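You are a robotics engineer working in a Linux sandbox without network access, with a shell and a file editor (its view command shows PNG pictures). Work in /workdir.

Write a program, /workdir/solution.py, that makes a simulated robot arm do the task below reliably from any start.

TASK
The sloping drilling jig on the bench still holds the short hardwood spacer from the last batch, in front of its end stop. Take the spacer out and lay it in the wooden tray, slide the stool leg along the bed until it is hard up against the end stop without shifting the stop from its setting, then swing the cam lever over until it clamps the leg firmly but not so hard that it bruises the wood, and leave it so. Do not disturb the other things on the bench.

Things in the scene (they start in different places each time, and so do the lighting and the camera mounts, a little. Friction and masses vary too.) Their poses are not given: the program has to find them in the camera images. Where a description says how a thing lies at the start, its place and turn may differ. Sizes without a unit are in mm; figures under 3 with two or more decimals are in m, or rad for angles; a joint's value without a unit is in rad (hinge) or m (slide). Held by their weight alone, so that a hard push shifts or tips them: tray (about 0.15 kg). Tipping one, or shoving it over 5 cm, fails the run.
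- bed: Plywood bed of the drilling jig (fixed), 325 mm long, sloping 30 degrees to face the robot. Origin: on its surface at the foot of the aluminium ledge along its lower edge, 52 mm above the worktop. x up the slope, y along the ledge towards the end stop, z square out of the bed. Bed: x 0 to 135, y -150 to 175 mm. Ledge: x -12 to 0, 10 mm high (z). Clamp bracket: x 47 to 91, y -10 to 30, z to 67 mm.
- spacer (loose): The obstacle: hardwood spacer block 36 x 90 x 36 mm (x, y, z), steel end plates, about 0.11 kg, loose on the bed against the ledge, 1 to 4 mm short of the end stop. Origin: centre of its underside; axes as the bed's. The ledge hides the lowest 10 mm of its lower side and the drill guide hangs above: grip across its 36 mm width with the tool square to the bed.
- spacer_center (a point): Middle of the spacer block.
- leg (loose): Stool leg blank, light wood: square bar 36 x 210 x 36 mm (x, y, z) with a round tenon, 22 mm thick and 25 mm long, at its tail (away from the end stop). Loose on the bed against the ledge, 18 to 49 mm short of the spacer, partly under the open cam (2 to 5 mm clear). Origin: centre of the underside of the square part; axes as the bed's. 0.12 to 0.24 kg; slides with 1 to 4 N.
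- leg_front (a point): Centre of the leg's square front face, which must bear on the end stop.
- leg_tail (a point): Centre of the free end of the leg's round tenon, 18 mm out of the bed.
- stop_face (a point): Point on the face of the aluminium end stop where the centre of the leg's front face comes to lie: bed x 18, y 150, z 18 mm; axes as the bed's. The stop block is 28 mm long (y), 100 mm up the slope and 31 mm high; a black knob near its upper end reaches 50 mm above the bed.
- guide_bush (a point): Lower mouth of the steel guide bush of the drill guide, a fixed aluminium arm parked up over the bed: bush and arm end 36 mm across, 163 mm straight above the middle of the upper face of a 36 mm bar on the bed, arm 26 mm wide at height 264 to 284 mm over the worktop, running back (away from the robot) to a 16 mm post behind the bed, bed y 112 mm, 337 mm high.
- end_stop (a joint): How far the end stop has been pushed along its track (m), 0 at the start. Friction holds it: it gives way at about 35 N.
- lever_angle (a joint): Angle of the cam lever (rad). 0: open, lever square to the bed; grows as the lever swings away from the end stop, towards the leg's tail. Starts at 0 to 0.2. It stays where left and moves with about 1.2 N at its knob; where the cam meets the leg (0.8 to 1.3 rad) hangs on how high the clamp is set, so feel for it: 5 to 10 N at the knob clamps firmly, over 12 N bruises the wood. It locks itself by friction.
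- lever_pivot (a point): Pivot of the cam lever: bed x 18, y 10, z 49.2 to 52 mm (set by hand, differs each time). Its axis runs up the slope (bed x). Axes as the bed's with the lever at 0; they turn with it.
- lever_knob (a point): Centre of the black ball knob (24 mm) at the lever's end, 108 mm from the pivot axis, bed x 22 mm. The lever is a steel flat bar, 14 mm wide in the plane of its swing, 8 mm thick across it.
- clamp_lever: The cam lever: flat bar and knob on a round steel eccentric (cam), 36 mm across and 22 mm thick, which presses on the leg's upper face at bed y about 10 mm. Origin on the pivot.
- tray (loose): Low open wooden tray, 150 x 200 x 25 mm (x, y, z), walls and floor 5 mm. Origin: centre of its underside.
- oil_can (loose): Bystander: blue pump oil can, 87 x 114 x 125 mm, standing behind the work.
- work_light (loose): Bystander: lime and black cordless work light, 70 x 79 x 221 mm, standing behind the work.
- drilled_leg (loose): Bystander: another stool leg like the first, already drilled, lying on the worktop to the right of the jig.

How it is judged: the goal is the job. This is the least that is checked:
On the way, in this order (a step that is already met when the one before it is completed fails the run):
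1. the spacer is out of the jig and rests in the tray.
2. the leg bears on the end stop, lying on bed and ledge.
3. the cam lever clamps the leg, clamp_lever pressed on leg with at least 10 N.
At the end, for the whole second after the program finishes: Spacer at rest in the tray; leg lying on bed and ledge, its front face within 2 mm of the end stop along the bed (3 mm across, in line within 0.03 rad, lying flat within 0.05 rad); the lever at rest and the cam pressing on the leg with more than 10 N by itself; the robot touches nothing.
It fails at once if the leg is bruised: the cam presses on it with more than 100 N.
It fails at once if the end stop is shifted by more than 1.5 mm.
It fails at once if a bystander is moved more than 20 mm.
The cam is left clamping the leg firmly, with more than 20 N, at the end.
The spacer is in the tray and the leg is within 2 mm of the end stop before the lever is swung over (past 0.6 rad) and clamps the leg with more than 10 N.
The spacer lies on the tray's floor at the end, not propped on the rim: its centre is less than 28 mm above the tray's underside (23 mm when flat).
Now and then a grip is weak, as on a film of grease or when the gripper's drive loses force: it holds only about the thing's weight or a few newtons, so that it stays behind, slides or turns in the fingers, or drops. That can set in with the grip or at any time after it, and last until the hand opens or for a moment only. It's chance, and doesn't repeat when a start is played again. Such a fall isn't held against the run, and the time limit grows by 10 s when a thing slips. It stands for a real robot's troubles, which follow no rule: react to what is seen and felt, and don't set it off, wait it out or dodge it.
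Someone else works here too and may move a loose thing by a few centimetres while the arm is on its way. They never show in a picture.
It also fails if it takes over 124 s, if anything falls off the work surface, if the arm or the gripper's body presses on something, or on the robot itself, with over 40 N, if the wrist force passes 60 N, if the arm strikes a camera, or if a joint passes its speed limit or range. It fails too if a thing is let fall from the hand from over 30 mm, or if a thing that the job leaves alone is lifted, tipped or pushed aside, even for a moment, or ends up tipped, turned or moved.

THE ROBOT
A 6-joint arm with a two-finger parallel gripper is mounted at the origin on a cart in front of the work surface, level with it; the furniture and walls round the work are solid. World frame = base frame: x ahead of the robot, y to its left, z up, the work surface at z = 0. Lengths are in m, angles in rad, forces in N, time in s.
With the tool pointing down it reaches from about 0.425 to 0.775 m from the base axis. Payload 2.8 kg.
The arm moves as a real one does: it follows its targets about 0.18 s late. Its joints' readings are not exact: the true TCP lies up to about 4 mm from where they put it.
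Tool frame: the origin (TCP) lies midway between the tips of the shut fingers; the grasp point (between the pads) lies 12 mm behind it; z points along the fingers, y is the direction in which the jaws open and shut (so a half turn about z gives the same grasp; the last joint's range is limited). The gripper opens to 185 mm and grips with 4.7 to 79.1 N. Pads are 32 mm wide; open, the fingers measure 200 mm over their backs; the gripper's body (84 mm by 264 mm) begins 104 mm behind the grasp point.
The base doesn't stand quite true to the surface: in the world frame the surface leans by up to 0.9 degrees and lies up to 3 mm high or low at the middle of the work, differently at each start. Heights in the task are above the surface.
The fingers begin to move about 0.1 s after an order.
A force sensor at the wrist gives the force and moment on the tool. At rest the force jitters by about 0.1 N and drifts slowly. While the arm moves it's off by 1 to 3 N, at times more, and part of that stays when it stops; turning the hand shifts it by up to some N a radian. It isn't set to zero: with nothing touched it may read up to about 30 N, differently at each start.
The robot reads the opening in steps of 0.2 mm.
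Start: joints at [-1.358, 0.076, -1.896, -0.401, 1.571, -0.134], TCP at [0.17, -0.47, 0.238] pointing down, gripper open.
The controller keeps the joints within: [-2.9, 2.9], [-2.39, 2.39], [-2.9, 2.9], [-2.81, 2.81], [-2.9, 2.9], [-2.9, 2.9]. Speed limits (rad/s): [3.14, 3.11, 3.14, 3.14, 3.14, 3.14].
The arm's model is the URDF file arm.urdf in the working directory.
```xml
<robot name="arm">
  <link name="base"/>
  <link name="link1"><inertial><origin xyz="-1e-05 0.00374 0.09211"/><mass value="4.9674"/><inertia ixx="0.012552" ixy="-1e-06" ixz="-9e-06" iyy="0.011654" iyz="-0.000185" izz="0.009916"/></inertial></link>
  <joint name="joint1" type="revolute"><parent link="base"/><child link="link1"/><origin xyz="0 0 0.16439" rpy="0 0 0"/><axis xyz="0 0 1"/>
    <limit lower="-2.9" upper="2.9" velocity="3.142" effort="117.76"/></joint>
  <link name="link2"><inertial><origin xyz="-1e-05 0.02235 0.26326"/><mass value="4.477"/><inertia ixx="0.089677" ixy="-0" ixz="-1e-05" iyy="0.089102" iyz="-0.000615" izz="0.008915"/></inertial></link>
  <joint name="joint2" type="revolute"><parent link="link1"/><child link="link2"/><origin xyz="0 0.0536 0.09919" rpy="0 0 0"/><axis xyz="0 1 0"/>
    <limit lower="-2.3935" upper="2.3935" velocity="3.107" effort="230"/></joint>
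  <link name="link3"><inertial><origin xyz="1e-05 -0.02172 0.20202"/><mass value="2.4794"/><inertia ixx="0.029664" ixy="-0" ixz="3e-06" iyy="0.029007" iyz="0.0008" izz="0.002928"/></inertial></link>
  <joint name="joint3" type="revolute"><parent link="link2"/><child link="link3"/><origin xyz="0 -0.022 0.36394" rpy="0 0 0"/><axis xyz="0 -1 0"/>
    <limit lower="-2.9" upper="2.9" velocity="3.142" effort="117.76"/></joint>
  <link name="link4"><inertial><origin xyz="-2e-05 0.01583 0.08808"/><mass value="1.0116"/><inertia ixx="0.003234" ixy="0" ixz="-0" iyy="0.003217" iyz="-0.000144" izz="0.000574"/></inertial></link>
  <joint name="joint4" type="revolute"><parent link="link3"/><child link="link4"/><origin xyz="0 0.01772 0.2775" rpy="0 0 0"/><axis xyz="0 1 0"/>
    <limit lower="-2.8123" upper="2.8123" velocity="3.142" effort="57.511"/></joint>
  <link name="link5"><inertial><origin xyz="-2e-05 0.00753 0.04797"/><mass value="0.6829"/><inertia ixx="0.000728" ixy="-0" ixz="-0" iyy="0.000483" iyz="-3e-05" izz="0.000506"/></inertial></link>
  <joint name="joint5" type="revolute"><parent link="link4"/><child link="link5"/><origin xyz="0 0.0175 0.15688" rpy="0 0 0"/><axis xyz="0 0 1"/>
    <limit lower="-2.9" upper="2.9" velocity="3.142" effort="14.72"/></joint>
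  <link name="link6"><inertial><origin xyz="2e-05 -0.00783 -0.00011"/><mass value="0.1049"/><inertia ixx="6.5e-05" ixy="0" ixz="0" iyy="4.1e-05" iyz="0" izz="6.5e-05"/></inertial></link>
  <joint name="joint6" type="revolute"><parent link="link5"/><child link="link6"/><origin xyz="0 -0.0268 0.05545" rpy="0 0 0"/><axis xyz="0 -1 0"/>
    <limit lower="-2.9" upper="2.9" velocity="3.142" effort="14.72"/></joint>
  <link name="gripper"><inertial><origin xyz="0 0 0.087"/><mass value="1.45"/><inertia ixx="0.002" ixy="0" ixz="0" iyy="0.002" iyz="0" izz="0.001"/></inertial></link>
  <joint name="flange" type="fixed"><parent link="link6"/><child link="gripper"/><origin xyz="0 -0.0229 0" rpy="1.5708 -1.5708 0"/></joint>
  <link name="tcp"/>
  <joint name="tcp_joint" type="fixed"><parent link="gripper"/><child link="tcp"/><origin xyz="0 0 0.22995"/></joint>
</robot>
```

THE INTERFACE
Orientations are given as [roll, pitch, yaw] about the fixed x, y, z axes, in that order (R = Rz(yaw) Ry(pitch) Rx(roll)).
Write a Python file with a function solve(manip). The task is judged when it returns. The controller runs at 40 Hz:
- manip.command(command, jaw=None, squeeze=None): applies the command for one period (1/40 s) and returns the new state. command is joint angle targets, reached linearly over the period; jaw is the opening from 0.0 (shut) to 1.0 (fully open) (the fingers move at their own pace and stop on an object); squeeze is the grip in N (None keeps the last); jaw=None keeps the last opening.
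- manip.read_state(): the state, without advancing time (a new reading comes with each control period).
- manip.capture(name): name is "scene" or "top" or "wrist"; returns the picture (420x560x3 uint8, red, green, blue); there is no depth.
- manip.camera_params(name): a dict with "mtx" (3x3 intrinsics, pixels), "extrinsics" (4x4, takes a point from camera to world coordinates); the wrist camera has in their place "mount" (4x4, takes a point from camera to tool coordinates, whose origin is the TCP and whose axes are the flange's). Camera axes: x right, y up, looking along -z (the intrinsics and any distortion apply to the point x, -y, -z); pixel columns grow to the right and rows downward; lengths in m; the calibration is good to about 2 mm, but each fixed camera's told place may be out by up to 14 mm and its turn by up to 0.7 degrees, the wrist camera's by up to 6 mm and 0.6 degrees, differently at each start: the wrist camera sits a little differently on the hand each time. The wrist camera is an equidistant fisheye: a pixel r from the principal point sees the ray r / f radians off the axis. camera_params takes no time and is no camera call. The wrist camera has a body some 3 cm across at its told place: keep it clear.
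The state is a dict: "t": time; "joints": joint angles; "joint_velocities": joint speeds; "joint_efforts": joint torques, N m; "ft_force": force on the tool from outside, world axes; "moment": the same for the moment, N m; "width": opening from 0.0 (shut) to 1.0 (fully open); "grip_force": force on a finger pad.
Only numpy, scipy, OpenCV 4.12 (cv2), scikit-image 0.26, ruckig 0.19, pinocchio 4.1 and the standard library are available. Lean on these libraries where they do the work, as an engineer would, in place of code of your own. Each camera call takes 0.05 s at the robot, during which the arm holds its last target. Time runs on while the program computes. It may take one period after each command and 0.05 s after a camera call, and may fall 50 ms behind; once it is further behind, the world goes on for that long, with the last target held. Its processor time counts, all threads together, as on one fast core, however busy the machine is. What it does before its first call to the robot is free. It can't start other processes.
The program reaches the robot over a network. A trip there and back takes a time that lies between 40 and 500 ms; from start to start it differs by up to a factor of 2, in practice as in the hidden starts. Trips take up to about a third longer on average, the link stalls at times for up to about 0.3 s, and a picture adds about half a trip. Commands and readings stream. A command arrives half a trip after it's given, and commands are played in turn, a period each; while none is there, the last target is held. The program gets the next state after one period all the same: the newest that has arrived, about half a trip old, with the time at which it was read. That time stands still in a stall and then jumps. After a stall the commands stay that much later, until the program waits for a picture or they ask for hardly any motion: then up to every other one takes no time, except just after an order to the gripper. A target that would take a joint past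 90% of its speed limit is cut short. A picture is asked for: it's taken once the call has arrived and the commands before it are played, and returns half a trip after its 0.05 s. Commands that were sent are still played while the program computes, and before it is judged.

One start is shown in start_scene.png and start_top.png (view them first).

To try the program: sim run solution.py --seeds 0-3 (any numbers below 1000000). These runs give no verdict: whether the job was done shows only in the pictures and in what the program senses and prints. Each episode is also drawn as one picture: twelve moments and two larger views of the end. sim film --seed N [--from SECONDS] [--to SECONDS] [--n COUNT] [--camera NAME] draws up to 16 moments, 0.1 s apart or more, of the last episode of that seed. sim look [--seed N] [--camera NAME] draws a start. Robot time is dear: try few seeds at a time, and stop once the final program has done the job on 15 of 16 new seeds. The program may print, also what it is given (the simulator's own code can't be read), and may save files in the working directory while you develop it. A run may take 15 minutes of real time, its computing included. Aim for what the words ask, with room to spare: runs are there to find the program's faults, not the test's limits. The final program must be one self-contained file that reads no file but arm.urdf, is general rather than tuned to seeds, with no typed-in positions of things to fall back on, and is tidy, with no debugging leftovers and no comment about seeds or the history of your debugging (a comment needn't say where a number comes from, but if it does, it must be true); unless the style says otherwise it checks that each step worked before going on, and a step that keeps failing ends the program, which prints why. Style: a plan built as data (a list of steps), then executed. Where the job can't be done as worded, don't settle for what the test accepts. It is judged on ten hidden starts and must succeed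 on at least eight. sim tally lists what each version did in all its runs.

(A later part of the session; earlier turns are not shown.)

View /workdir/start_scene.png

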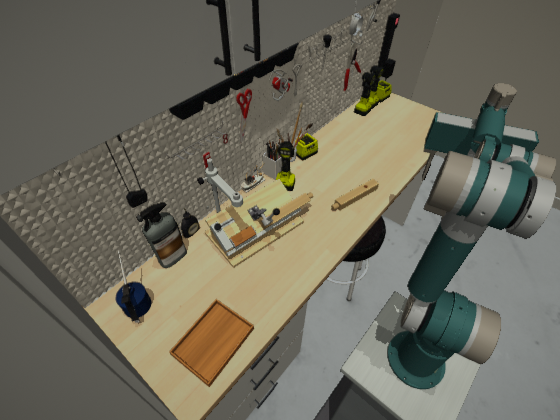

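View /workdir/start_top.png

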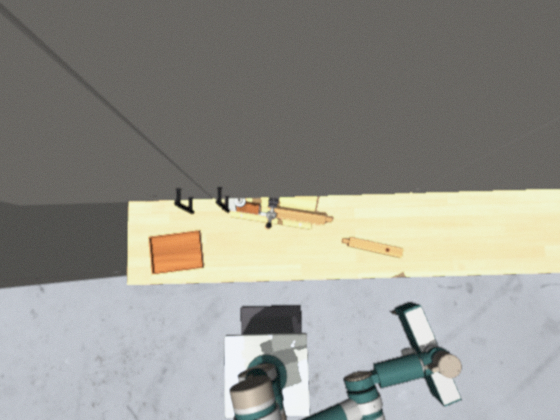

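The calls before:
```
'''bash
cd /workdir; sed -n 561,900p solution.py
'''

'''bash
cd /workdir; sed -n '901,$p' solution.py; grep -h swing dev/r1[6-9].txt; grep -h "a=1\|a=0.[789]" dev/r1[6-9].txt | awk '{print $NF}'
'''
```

```text
        require(finds, "the spacer is not in sight")
        _, self.spacer_doubt, pose = max(finds, key=lambda find: find[0])
        self.put("spacer", "stand", pose)

    def find_held_spacer(self, view):
        """Follow any slide or turn of the spacer between the pads."""
        doubt = {"spacer": (0, 0.003, 0.003, 0.05, 0, 0)}
        if self.fit([view], ("spacer",), doubt)["spacer"] < 0.6:
            self.locate([view], SPACER, (0, 0.025, 0.025, 0.9, 0, 0), 6 * MM, 4096)
            self.fit([view], ("spacer",), doubt)

    def find_oil_can(self, view):
        count, _, stats, centres = cv2.connectedComponentsWithStats(view.blue.astype(np.uint8))
        if count > 1:
            camera = self.pose("camera", view)
            ray = camera[:3, :3] @ view.rays(centres[1 + stats[1:, cv2.CC_STAT_AREA].argmax()])
            x, y, _ = camera[:3, 3] + ray * (40 * MM - camera[2, 3]) / ray[2]
            self.put("oil can", "world", shift(x, y))

    def find_wall(self, view):
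        """Find where, left of the tray, the bright worktop ends at a tall grey cabinet."""
        ys = self.pose("tray")[1, 3] + np.arange(0.08, 0.5, 2 * MM)
        grid = np.array([[(x, y, 0) for y in ys] for x in np.linspace(*REACH, 15)])
        pixels = view.pixels(apply(self.in_camera("world", view), grid))
        pixels = pixels[:, view.contains(pixels, 1).mean(axis=0) > 0.7]
        light = np.percentile(sample(view.brightness, pixels), 80, axis=0)
        self.put("wall", "world", shift(y=ys[2 + np.argmax(light[:-4] - light[4:])]))

    def spacer_lies_on_jig(self):
        x, y, z = self.relative("spacer", "bed")[:3, 3]
        return x > -20 * MM and y < 180 * MM and z > 0

    def spacer_lies_in_tray(self):
        pose = self.relative("spacer", "tray")
        return tray_margin(pose) > -2 * MM and pose[2, 3] < 29 * MM and abs(pose[2, 1]) < 0.1

    def lever_angle(self):
        return pin.log3(self.local["lever"][:3, :3])[0]

    def distance(self, points):
        """The least distance from world points to anything but the spacer, or a little less."""
        nearest = np.inf
        for frame in {part.frame for part in OBSTACLES} & self.parent.keys():
            local = apply(inverse(self.pose(frame)), points).T.astype(np.float32)
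            for part in (p for p in OBSTACLES if p.frame == frame):
                beyond = np.maximum(part.low[:, None] - local, local - part.high[:, None])
                nearest = min(nearest, beyond.max(axis=0).min())
        return nearest


# ---------------------------------------------------------------------------------------------
# Moving and feeling

def profile(distance, speed, acceleration):
    """Positions, one per period, of a smooth move from rest at 0 to rest at distance."""
    request, trajectory = ruckig.InputParameter(1), ruckig.Trajectory(1)
    request.current_position, request.target_position = [0.0], [distance]
    request.max_velocity, request.max_acceleration = [speed], [acceleration]
    request.max_jerk = [8 * acceleration]
    ruckig.Ruckig(1).calculate(request, trajectory)
    times = np.arange(PERIOD, trajectory.duration + PERIOD, PERIOD)
    return [trajectory.at_time(min(t, trajectory.duration))[0][0] for t in times]


class Arm:
    """Moves the tool along paths while watching the wrist force and the grip."""

    SQUEEZE = 16.0
    KNOCK = 18.0                # the force that stops a free move
    JOINT_RANGE = np.array([2.8, 2.3, 2.79, 2.6, 2.8, 2.86])
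    JOINT_STEP = 2.2 * PERIOD

    def __init__(self, manip):
        self.model = pin.buildModelFromUrdf("arm.urdf")
        self.data = self.model.createData()
        self.tcp = self.model.getFrameId("tcp")
        self.manip = manip
        self.camera = manip.camera_params("wrist")
        self.state = manip.read_state()
        self.readings = deque([self.state], maxlen=8)
        self.tare = self.force()
        self.target = np.array(self.state["joints"])
        self.jaw = FULL_OPENING
        self.carrying = False

    def forward(self, joints):
        pin.framesForwardKinematics(self.model, self.data, np.asarray(joints))
        return self.data.oMf[self.tcp].homogeneous

    def joints_for(self, pose, joints):
        """The joint angles near the given ones that put the tool at a pose, or None."""
        for _ in range(40):
            now = self.forward(joints)
            offset, rotation = difference(now, pose)
            error = np.r_[now[:3, :3].T @ offset, rotation]
            if abs(error).max() < 1e-6:
                return joints if (abs(joints) < self.JOINT_RANGE).all() else None
            jacobian = pin.computeFrameJacobian(self.model, self.data, joints, self.tcp)
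            step = np.linalg.solve(jacobian.T @ jacobian + 1e-7 * np.eye(6), jacobian.T @ error)
            joints = joints + step * min(1, 0.3 / abs(step).max())
        return None

    def reaches(self, poses, spare=0.02):
        """Whether the tool can go through poses with some joint travel to spare."""
        joints = self.target
        for pose in poses:
            joints = self.joints_for(pose, joints)
            if joints is None or (abs(joints) > self.JOINT_RANGE - spare).any():
                return False
        return True

    @property
    def aim(self):
        """The pose last ordered."""
        return self.forward(self.target)

    @property
    def pose(self):
        """The pose last measured."""
        return self.forward(self.state["joints"])

    @property
    def opening(self):
        return self.state["width"] * FULL_OPENING

    def force(self, count=8):
        return np.mean([state["ft_force"] for state in list(self.readings)[-count:]], axis=0)

    def tick(self):
        self.state = self.manip.command(self.target, self.jaw / FULL_OPENING, self.SQUEEZE)
        if self.state["t"] > self.readings[-1]["t"]:
            self.readings.append(self.state)

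    def step_to(self, pose):
        joints = self.joints_for(pose, self.target)
        require(joints is not None, "a pose is out of the arm's reach")
        count = 1 + int(abs(joints - self.target).max() / self.JOINT_STEP)
        for self.target in np.linspace(self.target, joints, count + 1)[1:]:
            self.tick()

    def settle(self, watch=lambda: None, seconds=0.55):
        """Wait, by the robot's clock, for the last order to be played and for all to be at rest."""
        start = self.state["t"]
        while self.state["t"] < start + seconds + 1.5:
            self.tick()
            watch()
            recent = [np.r_[s["joints"], 0.1 * s["width"]] for s in list(self.readings)[-5:]]
            if self.state["t"] > start + seconds and np.ptp(recent, axis=0).max() < 5e-4:
                break

    def move(self, *poses, speed=0.3):
        """Go through poses in straight lines. Stops with a Fault on a knock or a lost load."""
        limit = max(self.KNOCK, np.linalg.norm(self.force() - self.tare) + 6)
        for end in poses:
            start = self.aim
            length = path_length(start, end)
            for travel in profile(length, speed, 0.7):
                self.step_to(between(start, end, travel / length))
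                if np.linalg.norm(self.force(2) - self.tare) > limit:
                    self.step_to(self.forward(self.readings[0]["joints"]))
                    self.settle()
                    raise Fault("the hand ran into something")
            require(not self.carrying or self.holds_bar(), "the spacer slipped out of the fingers")

    def creep(self, path, places, load, limit):
        """Step the tool through path(place) until load(place) passes limit, and come to rest.

        Returns whether the limit was passed.
        """
        for place in places:
            self.step_to(path(place))
            if load(place) > limit:
                break
        loads = [load(place)]
        self.settle(lambda: loads.append(load(place)))
        return max(loads) > limit

    def touch(self, end, speed, limit):
        """Creep in a straight line until a force resists or the load is lost; True if so."""
        start, calm = self.aim, self.force()
        offset = difference(start, end)[0]

        def load(_):
            lost = self.carrying and not self.holds_bar()
            return np.inf if lost else (calm - self.force(3)) @ unit(offset)

        shares = np.linspace(0, 1, 2 + int(np.linalg.norm(offset) / (speed * PERIOD)))
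        return self.creep(lambda share: between(start, end, share), shares, load, limit)

    def work_jaw(self, opening):
        """Open or shut the fingers and wait until they have stopped."""
        self.jaw = opening
        self.settle(seconds=0.8)

    def holds_bar(self):
        return self.jaw < BAR and abs(self.opening - BAR) < 4 * MM

    def look(self, settle=True):
        if settle:
            self.settle()
        image = self.manip.capture("wrist")
        self.tick()
        return View(image, np.array(self.camera["mtx"]), self.pose, self.opening)


# ---------------------------------------------------------------------------------------------
# The job

SURVEY_POSE = shift(0.39, 0.07, 0.31) @ turn(-0.35 * Y) @ DOWN     # sees all that is in reach
GRIP_OPENING = 58 * MM
LIFT = 38 * MM                  # takes the fingers clear of a spacer that stays behind
HOVER = 42 * MM                 # the spacer's height over the tray's floor before it goes down
KNOB_FORCE = 7.0                # 5 to 10 N clamps firmly; the arm's delay adds about 1 N


def skin(parts, spacing):
    return np.vstack([points for part in parts for points in
                      (corners(part), edge_points(part, spacing)[0], face_points(part, 2 * spacing)[0])])


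BODY_SKIN = skin([
    box("tool", (-30, 30), (-134, 134), (-222, -133)),
    box("tool", (-22, 22), (-80, 80), (-133, -112)),           # finger slides
    box("tool", (60, 100), (0, 36), (-230, -190)),             # camera
    box("tool", (-70, -30), (-20, 20), (-200, -150)),          # cable box
    box("tool", (-45, 45), (-45, 45), (-370, -220)),           # wrist
], 14 * MM)
FINGER_SKIN = skin([box("tool", (-16, 16), (18 * s, back * s), zs) for s in (-1, 1)
                    for back, zs in ((38, (-30, 0)), (45, (-112, -30)))], 10 * MM)
SPACER_SKIN = skin(SPACER, 12 * MM)

Route = namedtuple("Route", "way_in hover contact lifted way_out")


def facing_up(spacer, up):
    """The same square bar, with its frame rolled so that z is the face nearest to up."""
    return max((spacer @ turn(k * np.pi / 2 * Y) for k in range(4)), key=lambda p: p[:3, 2] @ up)


def upright(tool):
    """The tool turned by the least angle that makes it point straight down."""
    down = -tool[2, :3]
    return tool @ turn(unit(np.cross(Z, down)) * np.arccos(min(1, down[2])))


def grip_pose(lean):
    """The tool in the spacer's frame: pads on its sides and above the ledge, leaning towards +y.

    Leaning keeps the pads square to the sides and takes the long hand out from under the guide.
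    """
    tip = shift(0, -8 * MM * np.sin(lean), FINGER_HALF_WIDTH * abs(np.sin(lean)) - 4 * MM)
    return tip @ turn(-lean * X) @ turn(-np.pi / 2 * Z) @ DOWN


class Job:
    """The actions and the checks that PLAN is made of."""

    def __init__(self, manip):
        self.arm = Arm(manip)
        self.scene = Scene(self.arm.camera["mount"])
        self.views = []             # the pictures that show the spacer where it now lies
        self.route = None
        self.in_tray = False
        self.calm = None            # the wrist force with the finger off the knob
        self.angle = self.clamp_angle = self.knob_force = 0.0

    # Poses and routes

    def over_jig(self, along=10 * MM):
        return self.scene.pose("stand") @ shift(-0.105, along, 0.25) @ turn(-0.26 * Y) @ DOWN

    def over_tray(self):
        """Looks into the tray from no further ahead than over_jig, which is clear of the guide."""
        x, y, _ = self.scene.pose("tray")[:3, 3]
        return shift(min(x - 0.11, self.over_jig()[0, 3]), y - 0.04, 0.22) @ turn(-0.26 * Y) @ DOWN

    def merit(self, poses, tips=FINGER_SKIN):
        """Rates a path by the room it leaves and how little it turns; -inf if it is blocked."""
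        poses, path = [self.arm.aim, *poses], []
        for start, end in zip(poses, poses[1:]):
            count = 1 + int(path_length(start, end) / 0.06)
            path += [between(start, end, (k + 1) / count) for k in range(count)]
        if not self.arm.reaches(path):
            return -np.inf
        body, fingers = (self.scene.distance(np.vstack([apply(pose, points) for pose in path]))
                         for points in (BODY_SKIN, tips))
        if body < 8 * MM or fingers < MM:
            return -np.inf
        turning = np.linalg.norm(difference(poses[0], poses[-1])[1])
        return min(body, 25 * MM) + 2 * min(fingers, 8 * MM) - 3 * MM * turning

    def grip_route(self, end, roll, lean):
        """The way to the spacer and out again, for one way of gripping it."""
        bed = self.scene.pose("bed")
        up = bed[:3, 2] if self.scene.spacer_lies_on_jig() else Z
        spacer = facing_up(self.scene.pose("spacer"), up) @ turn(roll * Y) @ turn(end * Z)
        contact = spacer @ grip_pose(lean)
        lifted = shift(*LIFT * Z - 2 * MM * bed[:3, 1]) @ contact
        aside = shift(-0.03) @ spacer @ shift(0, 0.11 * np.sin(lean), 0.11) @ grip_pose(lean)
        return Route(way_in=between(aside, upright(aside), 0.5),
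                     hover=contact @ shift(z=-0.05), contact=contact, lifted=lifted,
                     way_out=lifted @ shift(z=-0.045))

    def best_grip(self):
        leans = (0.55, 0.7) if self.scene.spacer_lies_on_jig() else (-0.7, -0.35, 0, 0.35, 0.7)
        merit, *way = max((self.merit(self.grip_route(end, roll, lean)) - 50 * MM * abs(roll)
                           - 3 * MM * abs(lean), end, roll, lean)
                          for end, roll, lean in product((0, np.pi), (0, -0.3, 0.3), leans))
        require(np.isfinite(merit), "the hand has no room to grip the spacer")
        return way

    def tray_options(self, detour, tip):
        """Rate places in the tray for the spacer, which is to arrive tipped by an angle."""
        held = self.scene.local["spacer"]
        tips = np.vstack([FINGER_SKIN, apply(held, SPACER_SKIN)])
        height = TRAY_FLOOR - spacer_corners(turn(tip * X))[:, 2].min()
        ys = np.linspace(-0.06, 0.06, 7) if detour else (-0.04, 0, 0.04)
        for y, yaw in product(ys, np.linspace(0, 2 * np.pi, 24, endpoint=False)):
            place = shift(0, y, height) @ turn(yaw * Z) @ turn(tip * X)
            if tray_margin(place) > 10 * MM:
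                rest = self.scene.pose("tray") @ place @ inverse(held)
                way = [shift(z=HOVER) @ rest]
                if detour:      # round the front of the jig, upright so that the arm folds less
                    halfway = upright(between(self.arm.aim, way[0], 0.5))
                    way.insert(0, shift(-0.05, 0, 0.03) @ halfway)
                merit = self.merit([*way, shift(z=8 * MM) @ rest], tips) - 5 * MM * detour
                yield merit + min(tray_margin(place), 25 * MM), way, rest

    def tray_route(self):
        """The way to above the tray, and the tool's pose when the spacer rests well inside it."""
        held = self.scene.local["spacer"]
        lean = np.arctan2(-held[2, 1], -held[2, 2])
        options = []
        for detour, most_lean, good_enough in ((False, 0.9, 45 * MM), (True, 0.9, 0), (True, 0.35, 0)):
            options += self.tray_options(detour, lean - np.clip(lean, -most_lean, most_lean))
            merit, way, rest = max(options, key=lambda option: option[0])
            if merit > good_enough:
                break
        require(np.isfinite(merit), "the hand has no room over the tray")
        return way, rest
```

```text

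    def look_at_jig(self):
        self.arm.move(self.over_jig(), speed=0.4)
        view = self.arm.look()
        self.scene.find_lever(view)
        self.scene.find_leg(view)
        seen = self.scene.fit([view], ("bed", "lever", "leg"),
                              {"stand": STAND_DOUBT, "lever": LEVER_DOUBT, "leg": LEG_DOUBT})
        require(seen["bed"] > 0.45, "the jig is not where it was")

    # The bench

    def survey(self):
        wide_open = self.arm.look(settle=False)
        self.arm.jaw = 100 * MM
        self.arm.move(SURVEY_POSE, speed=0.5)
        view = self.arm.look()
        self.scene = Scene(self.arm.camera["mount"])
        self.scene.balance_colours(view)
        self.scene.calibrate_camera([wide_open, view])
        self.scene.find_jig(view)
        self.scene.find_tray(view, (0.25, 0.5, 0, 0, 0, 1.6))
        self.scene.find_leg(view)
        self.scene.find_oil_can(view)
        self.scene.find_wall(view)
        self.views = [view]

    def check_clamp_open(self):
        require(self.scene.lever_angle() < 0.5, "the clamp is not open")

    # The spacer

    def spacer_is_taken(self):
        return self.in_tray or (self.arm.carrying and self.arm.holds_bar())

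    def spacer_is_laid(self):
        return self.in_tray

    def find_spacer(self):
        """Look for it in the jig if the hand is there, else all over the bench."""
        arm, scene = self.arm, self.scene
        views, route = self.views, self.route
        arm.carrying, self.views, self.route = False, [], None
        if arm.aim[2, 3] < 0.15:
            arm.work_jaw(GRIP_OPENING)
            arm.move(arm.aim @ shift(z=-0.04), speed=0.15)
        if route is not None:
            views = [arm.look()]
        if not (views and scene.find_seated_spacer(views[0])):
            if route is not None:
                arm.move(route.way_in)
            arm.jaw, views = 0.0, []
            for pose in (self.over_tray(), shift(-0.04) @ self.over_jig(40 * MM)):
                arm.move(pose, speed=0.4)
                views.append(arm.look())
            scene.find_tray(views[0], TRAY_SHIFT)
            scene.find_loose_spacer(views)
            self.in_tray = scene.spacer_lies_in_tray()
        self.views = views

    def check_spacer_on_bench(self):
        require(self.scene.relative("spacer", "stand")[2, 3] > 10 * MM,
                "what looks like the spacer is not on the bench")

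    def grip_spacer(self):
        arm, scene = self.arm, self.scene
        views, self.views = self.views, []
        way = self.best_grip()
        self.route = self.grip_route(*way)
        arm.jaw = GRIP_OPENING
        arm.move(self.route.way_in, self.route.hover, speed=0.4)
        views.append(arm.look())
        if scene.parent["spacer"] == "bed":
            doubt = {"stand": STAND_DOUBT, "spacer": FLAT_DOUBT}
            scene.fit(views, ("bed", "spacer", "lever", *PADS),
                      {**doubt, "camera": MOUNT_DOUBT, "lever": LEVER_DOUBT}, (8, 4, 2))
            scene.fit(views[-1:], ("bed", "spacer"), doubt, (3, 2))
        else:
            scene.fit_spacer(views, (8, 4, 2))
        seen = scene.fit(views[-1:], ("spacer",), {"spacer": (0.002, 0.002, 0, 0, 0, 0)}, (3, 2))
        require(seen["spacer"] > 0.45, "the spacer is no longer where it was seen")
        self.route = self.grip_route(*way)
        arm.move(self.route.contact @ shift(z=-0.035), speed=0.1)
        require(not arm.touch(self.route.contact, 0.025, 6), "a finger came down on something")
        arm.work_jaw(0.0)
        scene.put("spacer", "tool", inverse(grip_pose(way[2])))

    def check_grip(self):
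        require(self.arm.holds_bar(), "the fingers did not close on the spacer")

    def lift_spacer(self):
        """Lift it, and go on only if it hangs high enough not to catch on anything."""
        arm, scene, route = self.arm, self.scene, self.route
        arm.move(route.lifted, speed=0.06)
        view = arm.look()
        require(arm.holds_bar(), "the spacer slipped out of the fingers")
        gripped = scene.local["spacer"]
        scene.find_held_spacer(view)
        sag = -BAR / 2 - spacer_corners(inverse(gripped) @ scene.local["spacer"])[:, 2].min()
        arm.carrying = True
        if sag > 6 * MM:
            arm.touch(route.contact, 0.012, 4)
            arm.carrying = False
            raise Fault("the spacer slid in the fingers")
        arm.move(route.way_out, speed=0.08)

    def check_carrying(self):
        require(self.arm.holds_bar(), "the spacer slipped out of the fingers")

    def lay_spacer(self):
        arm, scene = self.arm, self.scene
        self.route = None
        for _ in range(3):
            way, rest = self.tray_route()
            arm.move(*way)
            view, before = arm.look(), (scene.pose("tray"), scene.local["spacer"])
            self.check_carrying()
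            scene.find_tray(view, TRAY_SHIFT)
            scene.find_held_spacer(view)
            changes = [np.r_[difference(old, new)] * (1, 1, 1, 0.1, 0.1, 0.1)
                       for old, new in zip(before, (scene.pose("tray"), scene.local["spacer"]))]
            if np.abs(changes).max() < 8 * MM:
                rest = (scene.pose("tray") @ inverse(before[0]) @ rest
                        @ before[1] @ inverse(scene.local["spacer"]))
                break
        else:
            raise Fault("the tray or the spacer keeps moving")
        if not arm.touch(shift(z=5 * MM) @ rest, 0.014, 4):
            arm.touch(shift(z=-6 * MM) @ rest, 0.004, 2.5)
        self.check_carrying()
        if arm.pose[2, 3] - rest[2, 3] > 14 * MM:
            arm.move(shift(z=HOVER) @ rest, speed=0.05)
            raise Fault("the spacer touched something above the tray's floor")
        arm.move(arm.pose, speed=0.02)
        arm.carrying = False
        laid = inverse(scene.pose("tray")) @ arm.pose @ scene.local["spacer"]
        scene.put("spacer", "tray", shift(*laid[:2, 3], TRAY_FLOOR + BAR / 2)
                  @ turn(np.arctan2(laid[1, 0], laid[0, 0]) * Z))
        arm.work_jaw(GRIP_OPENING)
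        arm.move(shift(z=0.04) @ arm.aim, speed=0.15)

    def check_spacer_in_tray(self):
        self.arm.move(self.over_tray(), speed=0.4)
        view = self.arm.look()
        self.scene.find_tray(view, TRAY_SHIFT)
        seen = self.scene.fit_spacer([view], (10, 4, 2))
        self.in_tray = seen > 0.45 and self.scene.spacer_lies_in_tray()
        require(self.in_tray, "the spacer is not seen lying in the tray")

    # The leg

    def pushing_pose(self, front, pitch):
        """The side of the shut fingers on the tenon, when the leg's front face is at bed y."""
        tail = shift(BAR / 2, front - LEG_LENGTH - FINGER_HALF_WIDTH, BAR / 2)
        return (self.scene.pose("bed") @ tail @ turn((BED_SLOPE - pitch) * Y)
                @ turn(np.pi / 2 * Z) @ DOWN @ shift(z=8 * MM))

    def slide_leg(self):
        arm, scene = self.arm, self.scene
        arm.jaw = 0.0
        self.look_at_jig()
        raised, gap = shift(z=-0.05), 10 * MM
        pitch = next((p for p in (BED_SLOPE, 0.43, 0.34) if arm.reaches(
            [self.pushing_pose(STOP_Y, p) @ raised], spare=0.15)), 0.26)
        arm.move(self.pushing_pose(scene.local["leg"][1, 3] - gap, pitch) @ raised, speed=0.4)
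        scene.find_leg(arm.look())
        start = self.pushing_pose(scene.local["leg"][1, 3] - gap, pitch)
        arm.move(start @ shift(z=-0.028), speed=0.1)
        try:
            require(not arm.touch(start, 0.025, 6), "the fingers came down on something")
            arm.move(self.pushing_pose(STOP_Y - 7 * MM, pitch), speed=0.06)
            arm.settle()
            require(arm.touch(self.pushing_pose(STOP_Y + 6 * MM, pitch), 0.0025, 4.5),
                    "the end stop was not felt")
        finally:
            clear = arm.aim @ shift(-gap)
            arm.move(clear, speed=0.05)
            arm.move(clear @ raised, self.over_jig(-0.09), speed=0.4)

    def check_leg_at_stop(self):
        self.look_at_jig()
        offset, rotation = difference(shift(BAR / 2, STOP_Y, BAR / 2), self.scene.local["leg"])
        require(abs(offset[1]) < 2 * MM, "the leg is not at the end stop")
        require(abs(offset[0]) < 3 * MM and abs(rotation[2]) < 0.03, "the leg is off the ledge")

    # The clamp

    def swing_direction(self, angle):
        return self.scene.pose("bed")[:3, :3] @ (0, -np.cos(angle), -np.sin(angle))

    def swinging_pose(self, angle):
        """The edge of a shut fingertip behind the knob, when the lever is at an angle.

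        The hand does not turn, which keeps the force sensor's offset steady. The edge starts
        low on the knob, so as not to ride over it, and ends with the fingertip on top of it.
        """
        bed, pose = self.scene.pose("bed"), self.over_jig()
        radius = LEVER_LENGTH + np.interp(angle, (0, 0.7), (-4 * MM, 1.5 * MM))
        knob = apply(bed @ shift(*self.scene.local["lever"][:3, 3]) @ turn(angle * X), radius * Z)
        direction, edge = self.swing_direction(angle), pose[:3, 0]
        normal = unit(direction - (direction @ edge) * edge)
        pose[:3, 3] = knob - KNOB_RADIUS * normal + FINGERTIP_THICKNESS * bed[:3, 1]
        return pose

    def swing(self, end, speed, limit=np.inf):
        """Swing on to an angle, or until the knob resists, noting the most force it has taken."""
        def load(angle):
            force = (self.calm - self.arm.force(5)) @ self.swing_direction(angle)
            self.angle, self.knob_force = angle, max(self.knob_force, force)
            return force

        angles = self.angle + np.array(profile(end - self.angle, speed, 3.0))
        self.arm.creep(self.swinging_pose, angles, load, limit)

    def clamp_leg(self):
        arm = self.arm
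        self.angle = self.scene.lever_angle() - 0.09
        arm.move(shift(z=0.03) @ self.swinging_pose(self.angle))
        arm.move(self.swinging_pose(self.angle), speed=0.08)
        arm.settle()
        self.calm = arm.force()
        if self.angle < 0.6:    # the cam cannot meet the leg yet; back off after, to zero the force
            self.swing(0.72, 0.45, 6)
            self.swing(self.angle - 0.03, 0.2)
        self.calm, self.knob_force = arm.force(), 0.0
        while self.knob_force < KNOB_FORCE and self.angle < 1.5:
            self.swing(1.5, 0.05, 3)
            if self.knob_force < KNOB_FORCE:
                self.swing(self.angle + 0.08, 0.016, KNOB_FORCE)
        self.clamp_angle = self.angle
        self.swing(self.angle - 0.06, 0.15)
        self.knob_force -= (self.calm - arm.force()) @ self.swing_direction(self.angle)
        arm.move(shift(z=0.05) @ arm.aim)

    def check_clamped(self):
        self.check_leg_at_stop()
        require(self.knob_force > 5.5, "the cam does not press on the leg")
        require(self.scene.lever_angle() > self.clamp_angle - 0.12, "the lever came back")


# A step acts and is then checked. If either fails, the plan is taken up again at the step named
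# by resume (the step itself by default). A step is passed over while its unless holds.
Step = namedtuple("Step", "name act check unless resume", defaults=(None, None))

PLAN = [
    Step("survey the bench", Job.survey, Job.check_clamp_open),
    Step("find the spacer", Job.find_spacer, Job.check_spacer_on_bench,
         unless=Job.spacer_is_taken),
    Step("grip the spacer", Job.grip_spacer, Job.check_grip,
         unless=Job.spacer_is_taken, resume="find the spacer"),
    Step("take the spacer out", Job.lift_spacer, Job.check_carrying,
         unless=Job.spacer_is_taken, resume="find the spacer"),
    Step("lay the spacer in the tray", Job.lay_spacer, Job.check_spacer_in_tray,
         unless=Job.spacer_is_laid, resume="find the spacer"),
    Step("slide the leg to the end stop", Job.slide_leg, Job.check_leg_at_stop),
    Step("clamp the leg", Job.clamp_leg, Job.check_clamped),
]
TRIES = 4


def solve(manip):
    job = Job(manip)
    names = [step.name for step in PLAN]
    failures = Counter()
    index = 0
    while index < len(PLAN):
        step = PLAN[index]
        try:
            if not (step.unless and step.unless(job)):
                step.act(job)
                step.check(job)
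                print(f"{job.arm.state['t']:5.1f} s  done: {step.name}")
            index += 1
        except Fault as fault:
            print(f"{job.arm.state['t']:5.1f} s  could not {step.name}: {fault}")
            failures[step.name] += 1
            if failures[step.name] == TRIES:
                print(f"Stopping after {TRIES} tries to {step.name}.")
                return
            index = names.index(step.resume or step.name)
    print(f"The leg is clamped, with {job.knob_force:.1f} N at the knob.")
55.6 swing 0.720 peak=1.35 F=0.75 [ 0.3 -0.8 -0.2]
56.9 swing 0.690 peak=1.35 F=-0.17 [-0.   0.1  0.1]
61.9 swing 0.909 peak=4.14 F=3.74 [ 2.4 -1.9 -3.3]
66.3 swing 0.969 peak=8.60 F=8.54 [ 4.5 -3.5 -8. ]
67.6 swing 0.909 peak=8.63 F=-0.26 [-0.1  0.1  0.2]
54.4 swing 0.720 peak=1.08 F=0.63 [-0.6 -0.8 -0. ]
55.6 swing 0.690 peak=1.08 F=-0.29 [0.1 0.2 0.2]
66.1 swing 1.188 peak=4.74 F=4.19 [ 1.8 -2.2 -3.6]
68.9 swing 1.223 peak=8.05 F=5.84 [ 2.7 -3.4 -5. ]
70.3 swing 1.163 peak=8.05 F=0.04 [ 0.1 -0.2  0. ]
57.5 swing 0.720 peak=1.24 F=0.68 [ 0.2 -0.9 -0. ]
58.7 swing 0.690 peak=1.24 F=-0.01 [0.1 0.  0. ]
69.0 swing 1.165 peak=5.39 F=4.80 [ 1.7 -3.3 -3.8]
71.1 swing 1.190 peak=7.26 F=5.86 [ 2.2 -2.9 -5.2]
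72.7 swing 1.130 peak=7.26 F=-0.06 [0.  0.  0.1]
65.5 swing 0.720 peak=1.30 F=0.91 [ 0.3 -1.1 -0.1]
66.9 swing 0.690 peak=1.30 F=0.03 [ 0.1 -0.  -0. ]
73.5 swing 0.975 peak=4.89 F=4.32 [ 2.4 -2.6 -3.5]
77.0 swing 1.020 peak=8.76 F=7.15 [ 3.5 -4.  -5.9]
78.8 swing 0.960 peak=8.76 F=0.07 [ 0.1 -0.  -0.1]
a=0.943
a=1.230
a=1.184
a=1.027
```

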